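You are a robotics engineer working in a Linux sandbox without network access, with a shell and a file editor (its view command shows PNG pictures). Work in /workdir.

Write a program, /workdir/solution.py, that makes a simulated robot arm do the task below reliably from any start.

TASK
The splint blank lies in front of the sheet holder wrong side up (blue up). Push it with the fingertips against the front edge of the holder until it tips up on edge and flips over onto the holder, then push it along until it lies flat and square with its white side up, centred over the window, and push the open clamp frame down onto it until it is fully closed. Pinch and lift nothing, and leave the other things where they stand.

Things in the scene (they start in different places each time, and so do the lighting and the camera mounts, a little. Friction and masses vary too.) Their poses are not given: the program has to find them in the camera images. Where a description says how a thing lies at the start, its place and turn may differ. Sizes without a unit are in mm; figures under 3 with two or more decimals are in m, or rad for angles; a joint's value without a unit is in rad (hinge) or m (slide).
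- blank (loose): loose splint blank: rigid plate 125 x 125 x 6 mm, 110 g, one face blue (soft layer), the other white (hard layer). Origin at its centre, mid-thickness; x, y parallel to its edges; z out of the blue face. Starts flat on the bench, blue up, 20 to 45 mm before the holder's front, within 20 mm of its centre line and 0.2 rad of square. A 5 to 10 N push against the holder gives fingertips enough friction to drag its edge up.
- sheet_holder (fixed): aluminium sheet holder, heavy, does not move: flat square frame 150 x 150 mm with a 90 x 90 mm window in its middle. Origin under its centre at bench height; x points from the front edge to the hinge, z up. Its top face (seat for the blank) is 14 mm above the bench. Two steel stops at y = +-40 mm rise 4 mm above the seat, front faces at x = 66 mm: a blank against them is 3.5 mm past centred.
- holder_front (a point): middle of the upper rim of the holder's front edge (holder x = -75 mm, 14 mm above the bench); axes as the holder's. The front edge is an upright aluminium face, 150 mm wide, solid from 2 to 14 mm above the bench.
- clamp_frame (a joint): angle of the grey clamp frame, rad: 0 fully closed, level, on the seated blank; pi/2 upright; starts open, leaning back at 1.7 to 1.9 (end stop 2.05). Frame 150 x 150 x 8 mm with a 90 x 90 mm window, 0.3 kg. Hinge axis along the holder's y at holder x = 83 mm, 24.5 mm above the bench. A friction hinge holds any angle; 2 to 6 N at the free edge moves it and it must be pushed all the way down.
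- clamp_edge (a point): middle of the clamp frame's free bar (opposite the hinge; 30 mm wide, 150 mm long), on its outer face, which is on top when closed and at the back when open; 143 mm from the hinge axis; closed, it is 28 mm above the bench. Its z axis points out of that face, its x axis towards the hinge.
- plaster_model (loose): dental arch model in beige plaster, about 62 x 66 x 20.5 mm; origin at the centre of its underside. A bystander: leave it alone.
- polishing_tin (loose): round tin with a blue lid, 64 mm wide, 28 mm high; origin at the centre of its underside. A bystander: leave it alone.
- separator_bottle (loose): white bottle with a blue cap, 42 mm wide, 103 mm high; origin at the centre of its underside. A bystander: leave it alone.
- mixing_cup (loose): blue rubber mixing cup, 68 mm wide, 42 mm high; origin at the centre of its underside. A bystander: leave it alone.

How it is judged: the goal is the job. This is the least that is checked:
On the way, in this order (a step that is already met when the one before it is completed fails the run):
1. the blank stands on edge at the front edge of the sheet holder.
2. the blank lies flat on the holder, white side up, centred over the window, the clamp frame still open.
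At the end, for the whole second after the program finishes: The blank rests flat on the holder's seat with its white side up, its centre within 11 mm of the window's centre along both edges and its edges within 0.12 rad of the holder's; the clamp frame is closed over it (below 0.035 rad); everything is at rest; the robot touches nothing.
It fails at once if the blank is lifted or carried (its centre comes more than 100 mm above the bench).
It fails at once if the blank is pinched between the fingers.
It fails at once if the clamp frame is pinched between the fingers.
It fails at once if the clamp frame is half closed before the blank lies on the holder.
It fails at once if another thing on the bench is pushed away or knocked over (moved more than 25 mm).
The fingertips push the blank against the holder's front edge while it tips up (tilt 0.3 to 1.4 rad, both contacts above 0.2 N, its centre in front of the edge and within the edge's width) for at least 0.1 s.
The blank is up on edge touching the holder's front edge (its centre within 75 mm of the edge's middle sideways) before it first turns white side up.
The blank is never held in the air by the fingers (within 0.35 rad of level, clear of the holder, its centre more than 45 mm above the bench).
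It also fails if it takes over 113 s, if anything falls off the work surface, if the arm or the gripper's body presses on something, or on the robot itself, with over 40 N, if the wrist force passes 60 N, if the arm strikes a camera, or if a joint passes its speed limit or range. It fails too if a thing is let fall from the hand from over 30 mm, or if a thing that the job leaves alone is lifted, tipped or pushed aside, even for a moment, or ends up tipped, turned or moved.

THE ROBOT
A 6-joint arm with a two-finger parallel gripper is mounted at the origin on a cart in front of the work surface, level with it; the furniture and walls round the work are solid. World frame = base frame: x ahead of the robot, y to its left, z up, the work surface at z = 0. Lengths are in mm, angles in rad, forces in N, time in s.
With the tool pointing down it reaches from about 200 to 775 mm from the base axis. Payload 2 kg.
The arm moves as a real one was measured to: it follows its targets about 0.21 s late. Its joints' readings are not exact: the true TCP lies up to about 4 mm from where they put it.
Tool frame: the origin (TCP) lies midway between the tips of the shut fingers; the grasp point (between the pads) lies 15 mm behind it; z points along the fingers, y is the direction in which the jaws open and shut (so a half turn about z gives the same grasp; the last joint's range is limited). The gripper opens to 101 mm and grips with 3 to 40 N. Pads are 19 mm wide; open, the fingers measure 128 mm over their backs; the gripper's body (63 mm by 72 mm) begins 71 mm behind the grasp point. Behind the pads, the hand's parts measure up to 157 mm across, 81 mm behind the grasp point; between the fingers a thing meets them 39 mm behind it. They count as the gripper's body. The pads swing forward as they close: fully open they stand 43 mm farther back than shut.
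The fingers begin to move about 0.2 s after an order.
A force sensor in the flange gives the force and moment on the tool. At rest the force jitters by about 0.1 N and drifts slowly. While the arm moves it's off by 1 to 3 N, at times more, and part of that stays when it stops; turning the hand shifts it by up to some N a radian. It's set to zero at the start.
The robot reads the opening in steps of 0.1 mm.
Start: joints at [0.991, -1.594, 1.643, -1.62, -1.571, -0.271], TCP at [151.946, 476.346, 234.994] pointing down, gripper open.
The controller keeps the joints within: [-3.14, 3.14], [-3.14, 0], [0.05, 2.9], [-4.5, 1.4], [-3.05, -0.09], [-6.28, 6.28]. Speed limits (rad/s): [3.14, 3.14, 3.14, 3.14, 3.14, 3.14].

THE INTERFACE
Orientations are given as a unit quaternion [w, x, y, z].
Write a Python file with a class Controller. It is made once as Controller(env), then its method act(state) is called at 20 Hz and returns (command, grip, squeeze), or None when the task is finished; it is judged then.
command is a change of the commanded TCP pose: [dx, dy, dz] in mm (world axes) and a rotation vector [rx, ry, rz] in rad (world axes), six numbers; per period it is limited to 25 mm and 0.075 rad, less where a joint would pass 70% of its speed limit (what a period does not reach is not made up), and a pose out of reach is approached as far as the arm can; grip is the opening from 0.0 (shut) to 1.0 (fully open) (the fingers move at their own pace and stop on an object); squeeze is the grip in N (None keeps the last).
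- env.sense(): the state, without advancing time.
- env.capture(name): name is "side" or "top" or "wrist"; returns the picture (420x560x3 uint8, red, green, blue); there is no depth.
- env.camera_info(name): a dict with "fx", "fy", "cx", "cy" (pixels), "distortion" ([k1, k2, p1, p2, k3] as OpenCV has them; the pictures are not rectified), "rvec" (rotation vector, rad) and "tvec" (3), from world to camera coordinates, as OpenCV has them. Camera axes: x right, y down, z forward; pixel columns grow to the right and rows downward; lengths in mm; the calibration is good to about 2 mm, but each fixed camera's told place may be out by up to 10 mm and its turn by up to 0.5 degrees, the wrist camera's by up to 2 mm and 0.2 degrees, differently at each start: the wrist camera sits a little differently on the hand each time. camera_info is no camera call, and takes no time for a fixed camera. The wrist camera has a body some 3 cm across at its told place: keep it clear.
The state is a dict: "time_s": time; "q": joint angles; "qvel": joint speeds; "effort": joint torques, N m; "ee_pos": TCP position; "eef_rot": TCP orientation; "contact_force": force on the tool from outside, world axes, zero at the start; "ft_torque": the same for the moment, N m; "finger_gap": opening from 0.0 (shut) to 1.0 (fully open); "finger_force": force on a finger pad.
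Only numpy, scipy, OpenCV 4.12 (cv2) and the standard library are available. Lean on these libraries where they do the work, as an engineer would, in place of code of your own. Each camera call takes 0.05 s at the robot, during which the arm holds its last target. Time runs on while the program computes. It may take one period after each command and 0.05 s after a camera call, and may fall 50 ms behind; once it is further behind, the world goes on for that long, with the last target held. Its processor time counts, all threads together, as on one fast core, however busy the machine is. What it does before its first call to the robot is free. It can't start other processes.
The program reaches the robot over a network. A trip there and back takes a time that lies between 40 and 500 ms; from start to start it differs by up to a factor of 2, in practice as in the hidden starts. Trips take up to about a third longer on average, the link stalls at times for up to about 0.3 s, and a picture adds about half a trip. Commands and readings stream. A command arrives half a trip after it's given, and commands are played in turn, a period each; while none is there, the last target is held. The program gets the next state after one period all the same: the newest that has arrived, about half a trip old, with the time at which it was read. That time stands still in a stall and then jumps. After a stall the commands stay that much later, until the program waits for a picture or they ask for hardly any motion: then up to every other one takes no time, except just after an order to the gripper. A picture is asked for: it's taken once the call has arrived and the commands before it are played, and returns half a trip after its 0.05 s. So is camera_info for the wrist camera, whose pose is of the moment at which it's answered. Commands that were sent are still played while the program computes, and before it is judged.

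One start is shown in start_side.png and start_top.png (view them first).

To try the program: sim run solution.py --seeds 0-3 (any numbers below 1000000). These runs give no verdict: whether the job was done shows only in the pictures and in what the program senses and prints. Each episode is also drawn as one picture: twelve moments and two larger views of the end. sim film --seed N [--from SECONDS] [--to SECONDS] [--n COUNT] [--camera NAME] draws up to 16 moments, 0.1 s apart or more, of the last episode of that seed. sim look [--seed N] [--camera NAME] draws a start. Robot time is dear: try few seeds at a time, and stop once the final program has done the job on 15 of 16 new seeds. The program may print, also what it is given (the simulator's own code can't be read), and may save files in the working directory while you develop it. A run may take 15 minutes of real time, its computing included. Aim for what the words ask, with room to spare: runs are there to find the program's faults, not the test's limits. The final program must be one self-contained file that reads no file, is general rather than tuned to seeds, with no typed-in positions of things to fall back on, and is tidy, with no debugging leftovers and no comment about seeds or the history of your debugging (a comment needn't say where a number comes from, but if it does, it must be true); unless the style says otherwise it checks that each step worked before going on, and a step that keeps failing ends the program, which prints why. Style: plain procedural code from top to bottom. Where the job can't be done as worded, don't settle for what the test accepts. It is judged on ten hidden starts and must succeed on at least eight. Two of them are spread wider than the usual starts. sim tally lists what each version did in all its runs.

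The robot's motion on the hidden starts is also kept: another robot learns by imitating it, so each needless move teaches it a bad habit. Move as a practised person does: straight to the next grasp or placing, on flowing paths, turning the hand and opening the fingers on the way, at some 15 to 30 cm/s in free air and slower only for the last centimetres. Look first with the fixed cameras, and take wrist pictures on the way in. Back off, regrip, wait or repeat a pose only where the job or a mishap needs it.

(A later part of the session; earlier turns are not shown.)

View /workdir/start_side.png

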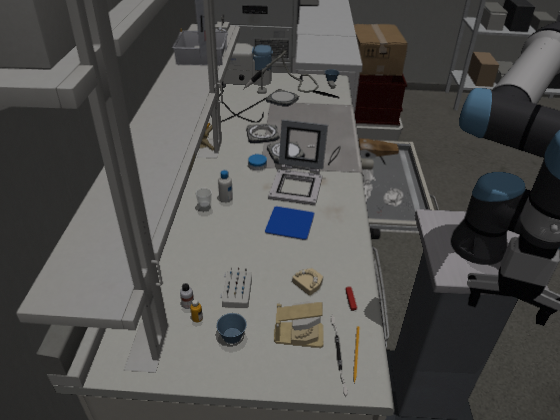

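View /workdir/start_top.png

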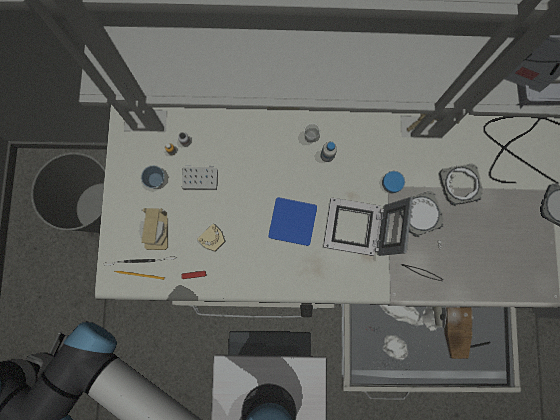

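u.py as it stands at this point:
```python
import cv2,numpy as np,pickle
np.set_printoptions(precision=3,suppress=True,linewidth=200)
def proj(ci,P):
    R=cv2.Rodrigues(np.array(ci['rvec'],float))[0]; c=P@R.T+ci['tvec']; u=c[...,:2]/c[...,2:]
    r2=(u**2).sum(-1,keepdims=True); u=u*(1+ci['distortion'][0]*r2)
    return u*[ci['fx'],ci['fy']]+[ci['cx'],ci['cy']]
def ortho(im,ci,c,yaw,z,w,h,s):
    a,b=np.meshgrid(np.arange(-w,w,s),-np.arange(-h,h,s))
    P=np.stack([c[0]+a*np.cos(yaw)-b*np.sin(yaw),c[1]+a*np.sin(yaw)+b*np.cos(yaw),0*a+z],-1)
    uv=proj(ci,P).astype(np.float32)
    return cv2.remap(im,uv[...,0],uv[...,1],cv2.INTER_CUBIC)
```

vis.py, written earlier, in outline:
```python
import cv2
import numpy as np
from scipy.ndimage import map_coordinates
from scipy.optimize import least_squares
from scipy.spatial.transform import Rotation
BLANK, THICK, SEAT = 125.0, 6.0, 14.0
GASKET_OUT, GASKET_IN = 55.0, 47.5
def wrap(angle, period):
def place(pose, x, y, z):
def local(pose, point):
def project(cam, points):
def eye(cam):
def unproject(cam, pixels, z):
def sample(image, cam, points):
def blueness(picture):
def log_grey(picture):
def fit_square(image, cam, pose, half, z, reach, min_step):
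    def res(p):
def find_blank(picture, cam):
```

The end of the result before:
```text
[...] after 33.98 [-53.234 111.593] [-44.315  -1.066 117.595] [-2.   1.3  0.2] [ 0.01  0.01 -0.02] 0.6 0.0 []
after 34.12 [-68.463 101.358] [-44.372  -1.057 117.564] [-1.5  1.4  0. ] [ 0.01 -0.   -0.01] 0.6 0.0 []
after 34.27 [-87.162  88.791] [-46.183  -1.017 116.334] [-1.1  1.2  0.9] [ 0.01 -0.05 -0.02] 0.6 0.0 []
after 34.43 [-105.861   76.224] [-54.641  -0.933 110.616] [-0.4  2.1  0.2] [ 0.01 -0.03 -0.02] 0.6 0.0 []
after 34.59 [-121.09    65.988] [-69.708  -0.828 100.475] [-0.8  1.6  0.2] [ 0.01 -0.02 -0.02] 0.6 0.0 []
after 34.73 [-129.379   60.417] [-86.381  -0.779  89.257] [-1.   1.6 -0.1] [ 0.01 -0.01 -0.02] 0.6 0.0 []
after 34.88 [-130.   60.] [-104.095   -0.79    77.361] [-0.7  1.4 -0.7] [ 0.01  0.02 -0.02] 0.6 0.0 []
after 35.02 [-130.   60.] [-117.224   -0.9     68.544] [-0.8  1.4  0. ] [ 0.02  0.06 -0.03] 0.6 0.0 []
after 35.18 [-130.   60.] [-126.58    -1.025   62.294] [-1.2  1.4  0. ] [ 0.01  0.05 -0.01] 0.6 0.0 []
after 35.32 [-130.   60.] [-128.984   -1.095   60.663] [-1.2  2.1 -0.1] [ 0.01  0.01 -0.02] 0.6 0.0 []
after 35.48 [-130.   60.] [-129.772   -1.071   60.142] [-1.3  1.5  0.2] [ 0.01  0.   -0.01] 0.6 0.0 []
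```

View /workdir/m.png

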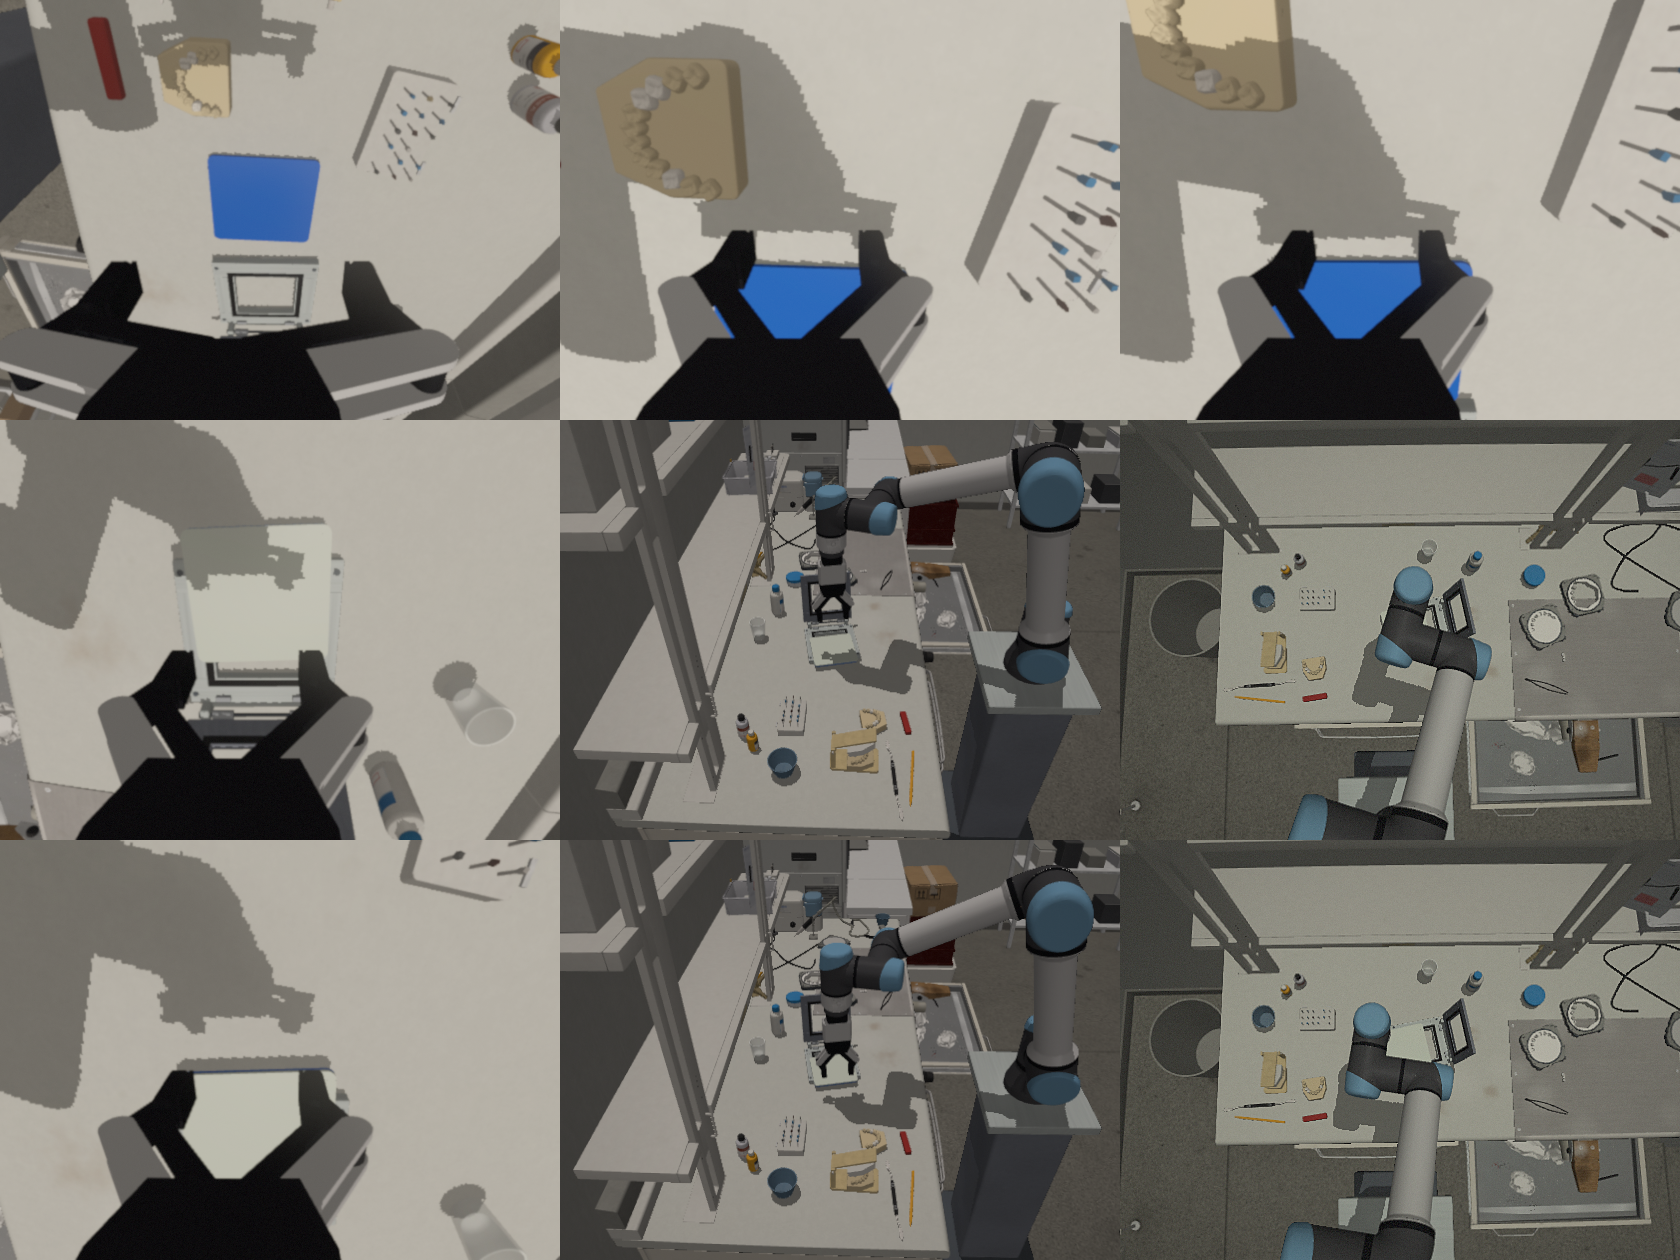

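```bash
cd /workdir; mkdir -p looks; for s in $(seq 0 29); do for c in top side; do f=$(sim look --seed $s --camera $c | awk '{print $2}'); mv $f looks/${c}_$s.png; done; done
cat > t2.py <<'E'
from u import *; from vis import *
shots,log=pickle.load(open('d/probe1.pkl','rb'))
print([s[3]['finger_force'] for s in shots])
ci=shots[0][2]; T=[]
for s in range(30):
    im=cv2.imread(f'looks/top_{s}.png')[...,::-1]; b=find_blank(im,ci); b=fit_square(blueness(im),ci,b,62.5,6,8,0.05)[0][:3]
    sc,h=find_holder(im,ci,b);f=fit_square(-log_grey(im),ci,h,55,14,6,0.1);h=f[0][:3]
    l=local(h,b);print(s,h,round(sc,2),f[1],'gap %.1f y %.1f yaw %.3f'%(-l[0]-137.5,l[1],wrap(b[2]-h[2],np.pi/2)),'reach',np.linalg.norm(place(h,160,0,0)).round())
    T.append(ortho(im,ci,place(h,-60,0,0),h[2],0,300,150,1.5)[...,::-1])
cv2.imwrite('m.png',np.vstack([np.hstack(T[i:i+5]) for i in range(0,30,5)]))
E
python3 t2.py
python3 - <<'E'
import sys; sys.path.insert(0,'/workdir')
from u import *
from scipy import signal
from scipy.optimize import least_squares
for f in ('probe1','probe2'):
    shots,log=pickle.load(open(f'/workdir/d/{f}.pkl','rb'))
    n=90 if f=='probe1' else 64
    P=np.array([l[-2] if f=='probe1' else l[1] for l in log[:n]]); S=[l[1] if f=='probe1' else l[2] for l in log[:n]]
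    t=np.array([s['time_s'] for s in S]); X=np.array([s['ee_pos'] for s in S]); k=np.arange(n)*.05; t0=np.median(t-k)
    tt=np.arange(0,6,0.005); u=np.interp(tt,k,P[:,0]-X[0,0])
    def r(p):
        y=signal.lsim(([1],[p[1]**2,p[0],1]),u,tt)[1]
        return np.interp(t-t0-p[2],tt,y)-(X[:,0]-X[0,0])
    s=least_squares(r,[.15,.05,.2]);print(s.x,np.abs(s.fun).max())
print([round(l[2]['finger_force'],3) for l in log[180:200]])
E
```

View /workdir/m.png

```text
[0.0, 0.0, 0.0, 0.0, 0.0, 0.0, 0.0, 0.0, 0.0, 0.0, 0.0]
0 [ 607.552 -128.23    -1.783] 0.86 [19 22 24 21] gap 22.4 y 15.5 yaw 0.094 reach 641.0
1 [567.17  -66.303  -1.393] 0.88 [23 23 21 24] gap 36.4 y -3.0 yaw -0.039 reach 636.0
2 [ 585.378 -184.085   -1.725] 0.83 [23 24 24 22] gap 25.4 y 8.4 yaw -0.178 reach 657.0
3 [ 549.423 -254.718   -1.541] 0.82 [24 23 24 22] gap 38.9 y -2.3 yaw -0.140 reach 692.0
4 [ 465.549 -180.385   -1.686] 0.92 [19 24 23 22] gap 28.1 y -4.8 yaw -0.133 reach 561.0
5 [ 519.738 -222.822   -1.646] 0.78 [22 23 24 22] gap 37.6 y -5.4 yaw -0.176 reach 636.0
6 [ 482.921 -217.551   -1.653] 0.83 [23 24 23 23] gap 16.6 y 6.2 yaw -0.074 reach 602.0
7 [ 541.83  -126.031   -1.683] 0.89 [24 21 19 23] gap 37.2 y 15.4 yaw 0.124 reach 596.0
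8 [ 453.17  -224.404   -1.375] 0.87 [23 22 24 23] gap 19.7 y -3.9 yaw -0.052 reach 616.0
9 [ 421.151 -246.009   -1.559] 0.81 [24 23 24 24] gap 22.6 y 16.3 yaw 0.169 reach 586.0
10 [ 491.22  -111.417   -1.704] 0.78 [22 24 23 20] gap 27.1 y -14.2 yaw 0.128 reach 542.0
11 [ 561.293 -213.084   -1.789] 0.84 [23 22 22 20] gap 38.6 y 17.1 yaw -0.152 reach 643.0
12 [587.955 -99.413  -1.74 ] 0.75 [22 22 23 20] gap 30.7 y -9.5 yaw -0.162 reach 617.0
13 [ 571.552 -109.188   -1.665] 0.88 [23 23 23 22] gap 41.5 y 17.7 yaw -0.198 reach 618.0
14 [ 580.067 -107.859   -1.442] 0.89 [18 20 18 18] gap 27.2 y 2.1 yaw 0.080 reach 657.0
15 [ 462.821 -117.194   -1.83 ] 0.92 [22 24 24 21] gap 29.7 y -14.6 yaw -0.060 reach 502.0
16 [ 509.382 -212.627   -1.648] 0.8 [20 22 20 24] gap 24.9 y -19.0 yaw 0.142 reach 621.0
17 [ 516.519 -115.596   -1.638] 0.87 [23 23 24 19] gap 38.7 y -7.6 yaw 0.056 reach 576.0
18 [ 509.813 -198.772   -1.818] 0.77 [20 24 24 21] gap 15.5 y 1.7 yaw 0.036 reach 589.0
19 [ 415.711 -213.581   -1.759] 0.8 [24 24 24 24] gap 31.9 y 8.7 yaw 0.013 reach 535.0
20 [ 452.37  -152.034   -1.561] 0.69 [23 24 23 23] gap 32.0 y -16.9 yaw 0.197 reach 551.0
21 [ 566.516 -165.363   -1.761] 0.74 [23 24 21 23] gap 24.3 y 18.1 yaw -0.153 reach 626.0
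22 [ 502.856 -201.82    -1.542] 0.79 [22 19 23 24] gap 28.4 y 19.1 yaw 0.137 reach 623.0
23 [565.986 -69.838  -1.775] 0.8 [21 23 21 23] gap 24.6 y 13.6 yaw -0.110 reach 580.0
24 [ 538.511 -259.74    -1.587] 0.85 [22 23 23 24] gap 28.9 y 3.4 yaw -0.167 reach 681.0
25 [ 426.864 -172.212   -1.655] 0.81 [24 24 24 23] gap 40.3 y -10.9 yaw 0.108 reach 530.0
26 [ 441.911 -215.114   -1.556] 0.83 [24 24 24 22] gap 20.9 y 1.1 yaw -0.125 reach 581.0
27 [ 535.732 -100.233   -1.68 ] 0.76 [20 24 24 21] gap 16.8 y 11.3 yaw -0.121 reach 579.0
28 [ 513.102 -216.631   -1.693] 0.89 [23 20 22 23] gap 41.6 y -7.1 yaw 0.181 reach 620.0
29 [ 410.704 -214.907   -1.7  ] 0.84 [24 23 24 24] gap 37.8 y -18.2 yaw -0.050 reach 540.0
[0.181 0.082 0.276] 0.5490937642080453
[0.21  0.107 0.24 ] 0.7363813799757963
[1.427, 2.201, 2.846, 3.106, 4.269, 5.298, 6.073, 6.849, 7.627, 8.147, 8.926, 9.862, 10.3, 10.497, 10.749, 10.855, 10.921, 10.964, 10.985, 11.001]
```

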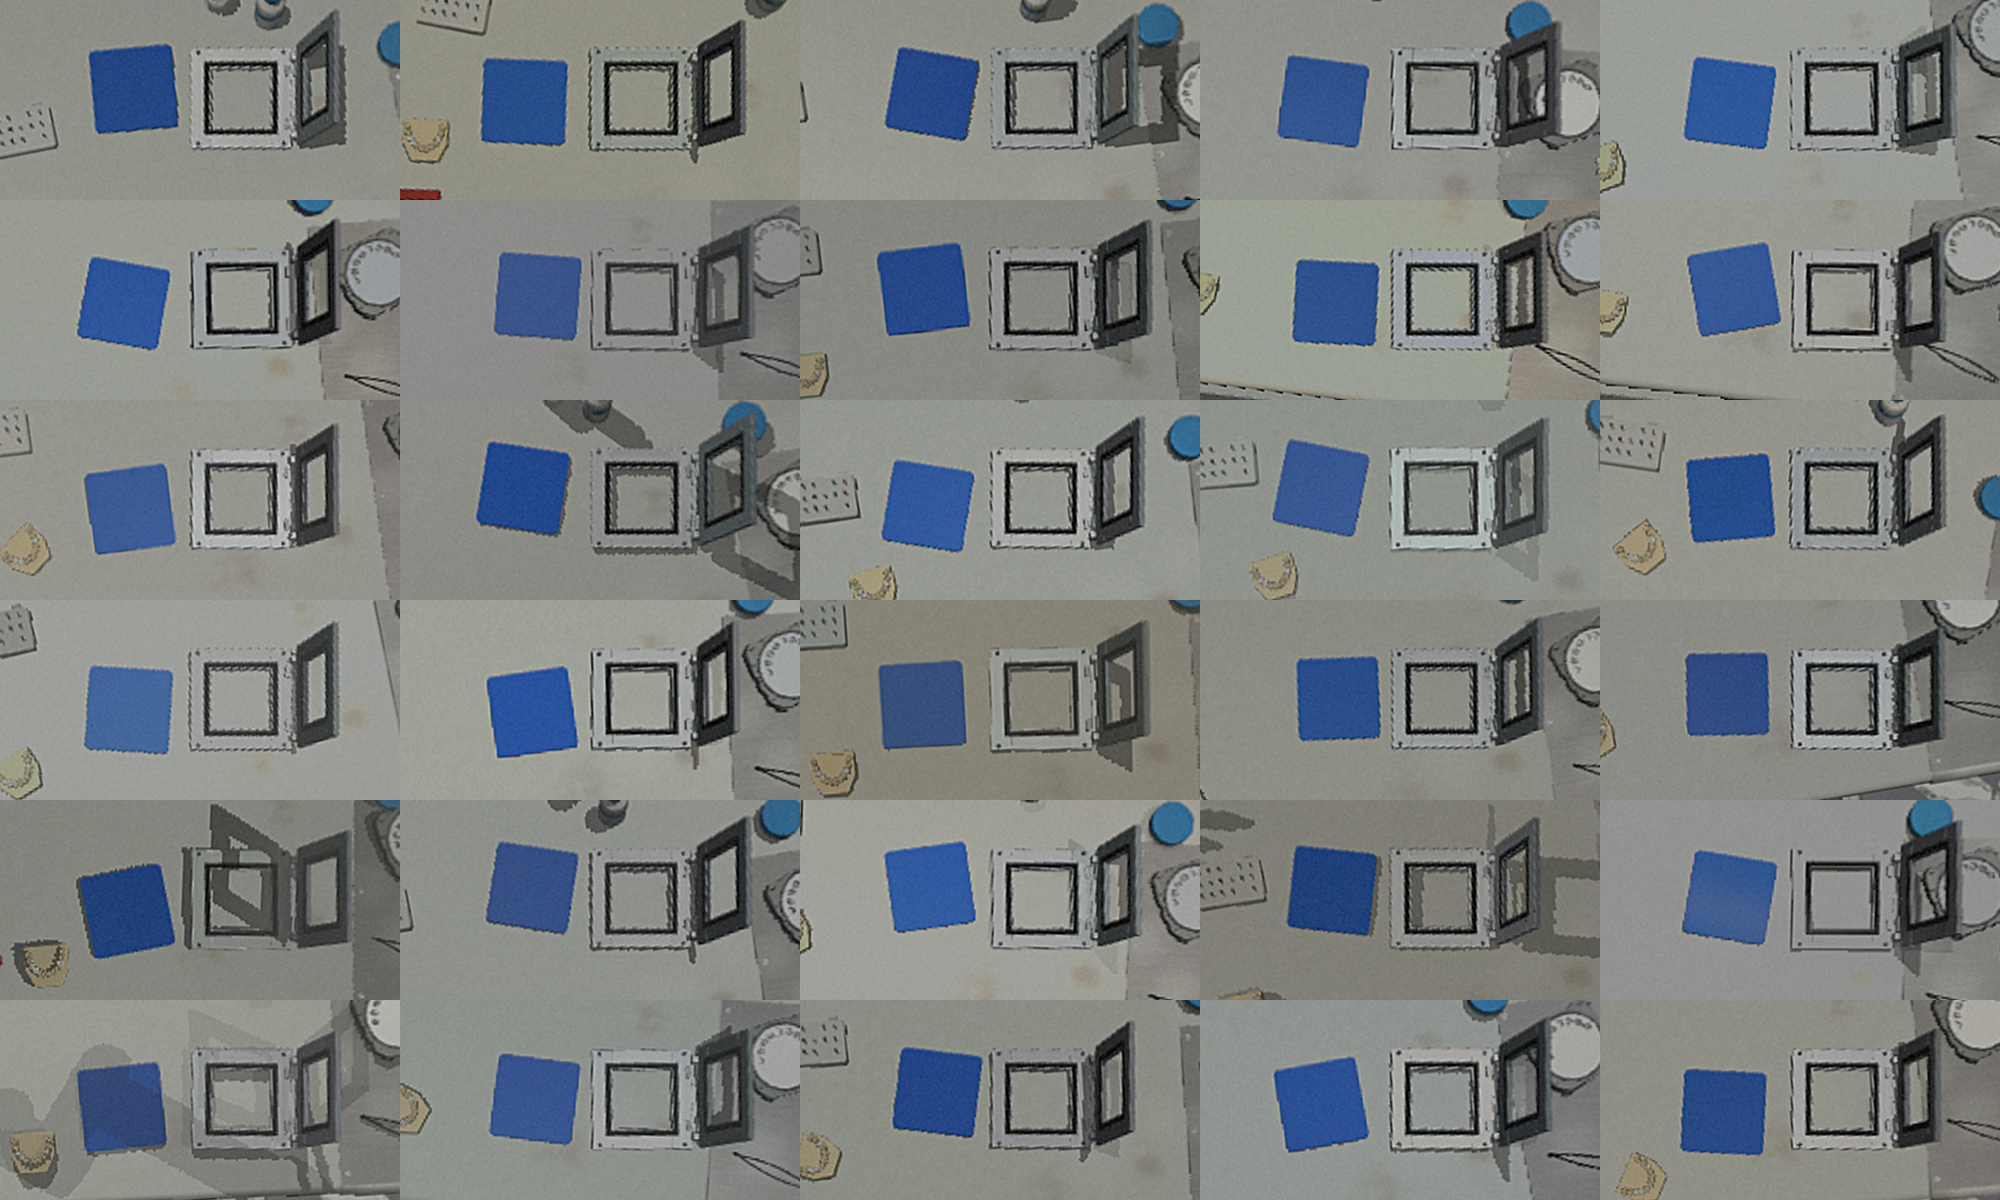

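```bash
cd /workdir; cat >> vis.py <<'E'

HINGE_X, HINGE_Z = 83.0, 24.5
def on_clamp(holder, angle, r, y, out):
    return place(holder, HINGE_X - r * np.cos(angle) + out * np.sin(angle), y,
                 HINGE_Z + r * np.sin(angle) + out * np.cos(angle))

def clamp_scores(picture, cam, holder):
    grey = log_grey(picture)
    angles = np.arange(1.5, 2.1, 0.005)
    a = angles[:, None]
    t = np.linspace(-1, 1, 25)
    def step(inner, outer):
        d = sample(grey, cam, on_clamp(holder, a, *outer)) - sample(grey, cam, on_clamp(holder, a, *inner))
        return np.tanh(d / 0.3).mean(1)
    sc = [step((158, 70 * t, 1), (158, 70 * t, 6))]
    sc += [step((118 + 38 * t, s * 72, -4.5), (118 + 38 * t, s * 78, -4.5)) for s in (-1, 1)]
    sc += [step((128, 40 * t, -7), (128, 40 * t, -2))]
    return angles, np.array(sc)
E
cat > t3.py <<'E'
from u import *; from vis import *
shots,log=pickle.load(open('d/probe1.pkl','rb'))
ci=shots[0][2]; T=[]
for s in range(30):
    im=cv2.imread(f'looks/top_{s}.png')[...,::-1]; b=find_blank(im,ci)
    sc,h=find_holder(im,ci,b);f=fit_square(-log_grey(im),ci,h,55,14,6,0.1);h=f[0][:3]
    an,S=clamp_scores(im,ci,h); tot=S[0]*2+S[1]+S[2]; a=an[tot.argmax()]
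    print(s,round(a,3),tot.max().round(2),tot[abs(an-a)>0.07].max().round(2),an[S.argmax(1)],S[:,tot.argmax()])
    c=project(ci,place(h,100,0,60)).round().astype(int); v=cv2.resize(im[c[1]-50:c[1]+50,c[0]-40:c[0]+40,::-1],None,fx=3,fy=3,interpolation=cv2.INTER_CUBIC)
    v=cv2.convertScaleAbs(v,alpha=1.5)
    p=(project(ci,on_clamp(h,a,np.array([8,158,158,8]),np.array([75,75,-75,-75]),3.5))-c+[40,50])*3+1
    cv2.polylines(v,[p.round().astype(np.int32)],False,(0,0,255));T.append(v)
T+=[T[0]*0]*2
cv2.imwrite('m.png',np.vstack([np.hstack(T[i:i+8]) for i in range(0,32,8)]))
E
python3 t3.py
```

View /workdir/m.png

```text
0 1.755 2.02 1.7 [1.75  1.805 1.78  1.835] [ 0.712 -0.154  0.749  0.181]
1 1.815 3.71 1.39 [1.765 1.815 1.815 1.92 ] [ 0.855  0.999  0.997 -1.   ]
2 1.735 2.46 0.91 [1.675 1.735 1.735 1.77 ] [ 0.316  0.885  0.941 -0.977]
3 1.82 3.11 1.78 [1.77 1.84 1.84 1.88] [ 0.725  0.755  0.901 -0.978]
4 1.81 3.77 1.68 [1.81  1.765 1.815 1.915] [0.924 0.94  0.982 0.547]
5 1.64 3.9 0.97 [1.63 1.6  1.68 1.77] [0.986 0.994 0.929 0.036]
6 1.76 3.03 2.25 [1.76  1.82  1.83  1.935] [0.864 0.948 0.357 0.046]
7 1.88 3.64 1.29 [1.83  1.885 1.88  1.93 ] [ 0.825  0.994  0.994 -1.   ]
8 1.655 3.26 2.08 [1.655 1.5   1.655 1.81 ] [0.98  0.305 0.997 0.878]
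9 1.635 3.26 1.15 [1.635 1.5   1.605 1.785] [0.955 0.423 0.924 0.001]
10 1.77 3.49 2.08 [1.72  1.69  1.775 1.86 ] [ 0.802  0.896  0.991 -0.999]
11 1.815 2.33 0.7 [1.76  1.82  1.835 1.925] [0.489 0.953 0.404 0.122]
12 1.85 3.56 2.02 [1.805 1.83  1.86  1.895] [ 0.797  0.986  0.976 -1.   ]
13 1.86 3.32 1.22 [1.81  1.88  1.865 1.905] [ 0.71   0.936  0.964 -0.997]
14 1.735 3.93 0.56 [1.735 1.7   1.745 1.835] [0.975 0.987 0.996 0.068]
15 1.73 3.89 1.25 [1.73 1.72 1.74 1.87] [0.952 0.998 0.992 0.24 ]
16 1.64 3.74 0.84 [1.63  1.62  1.67  1.765] [0.943 0.999 0.853 0.328]
17 1.8 3.38 2.16 [1.8   1.86  1.82  1.895] [0.809 0.802 0.959 0.395]
18 1.715 3.65 1.47 [1.71  1.675 1.745 1.805] [0.894 0.973 0.892 0.932]
19 1.68 3.72 1.34 [1.68 1.55 1.72 1.83] [0.978 0.845 0.921 0.097]
20 1.79 3.46 1.77 [1.785 1.67  1.84  1.515] [0.855 0.976 0.779 0.052]
21 1.82 3.53 1.67 [1.81  1.805 1.87  1.91 ] [0.93  0.999 0.677 0.121]
22 1.645 3.58 1.33 [1.64  1.605 1.69  1.775] [0.952 0.995 0.679 0.189]
23 1.84 3.06 1.15 [1.75  1.83  1.845 1.875] [ 0.658  0.857  0.884 -0.996]
24 1.785 3.72 2.22 [1.78  1.785 1.84  1.98 ] [0.967 0.986 0.797 0.316]
25 1.68 3.19 1.39 [1.675 1.575 1.72  1.815] [0.832 0.846 0.684 0.04 ]
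26 1.735 3.1 2.75 [1.74  1.55  1.565 1.74 ] [0.881 0.574 0.762 0.894]
27 1.745 3.6 2.15 [1.7   1.72  1.755 1.825] [ 0.813  0.998  0.98  -1.   ]
28 1.74 3.9 1.52 [1.74  1.71  1.755 1.905] [0.961 0.992 0.985 0.069]
29 1.635 3.84 1.41 [1.635 1.5   1.665 1.775] [ 0.962  0.935  0.979 -0.251]
```

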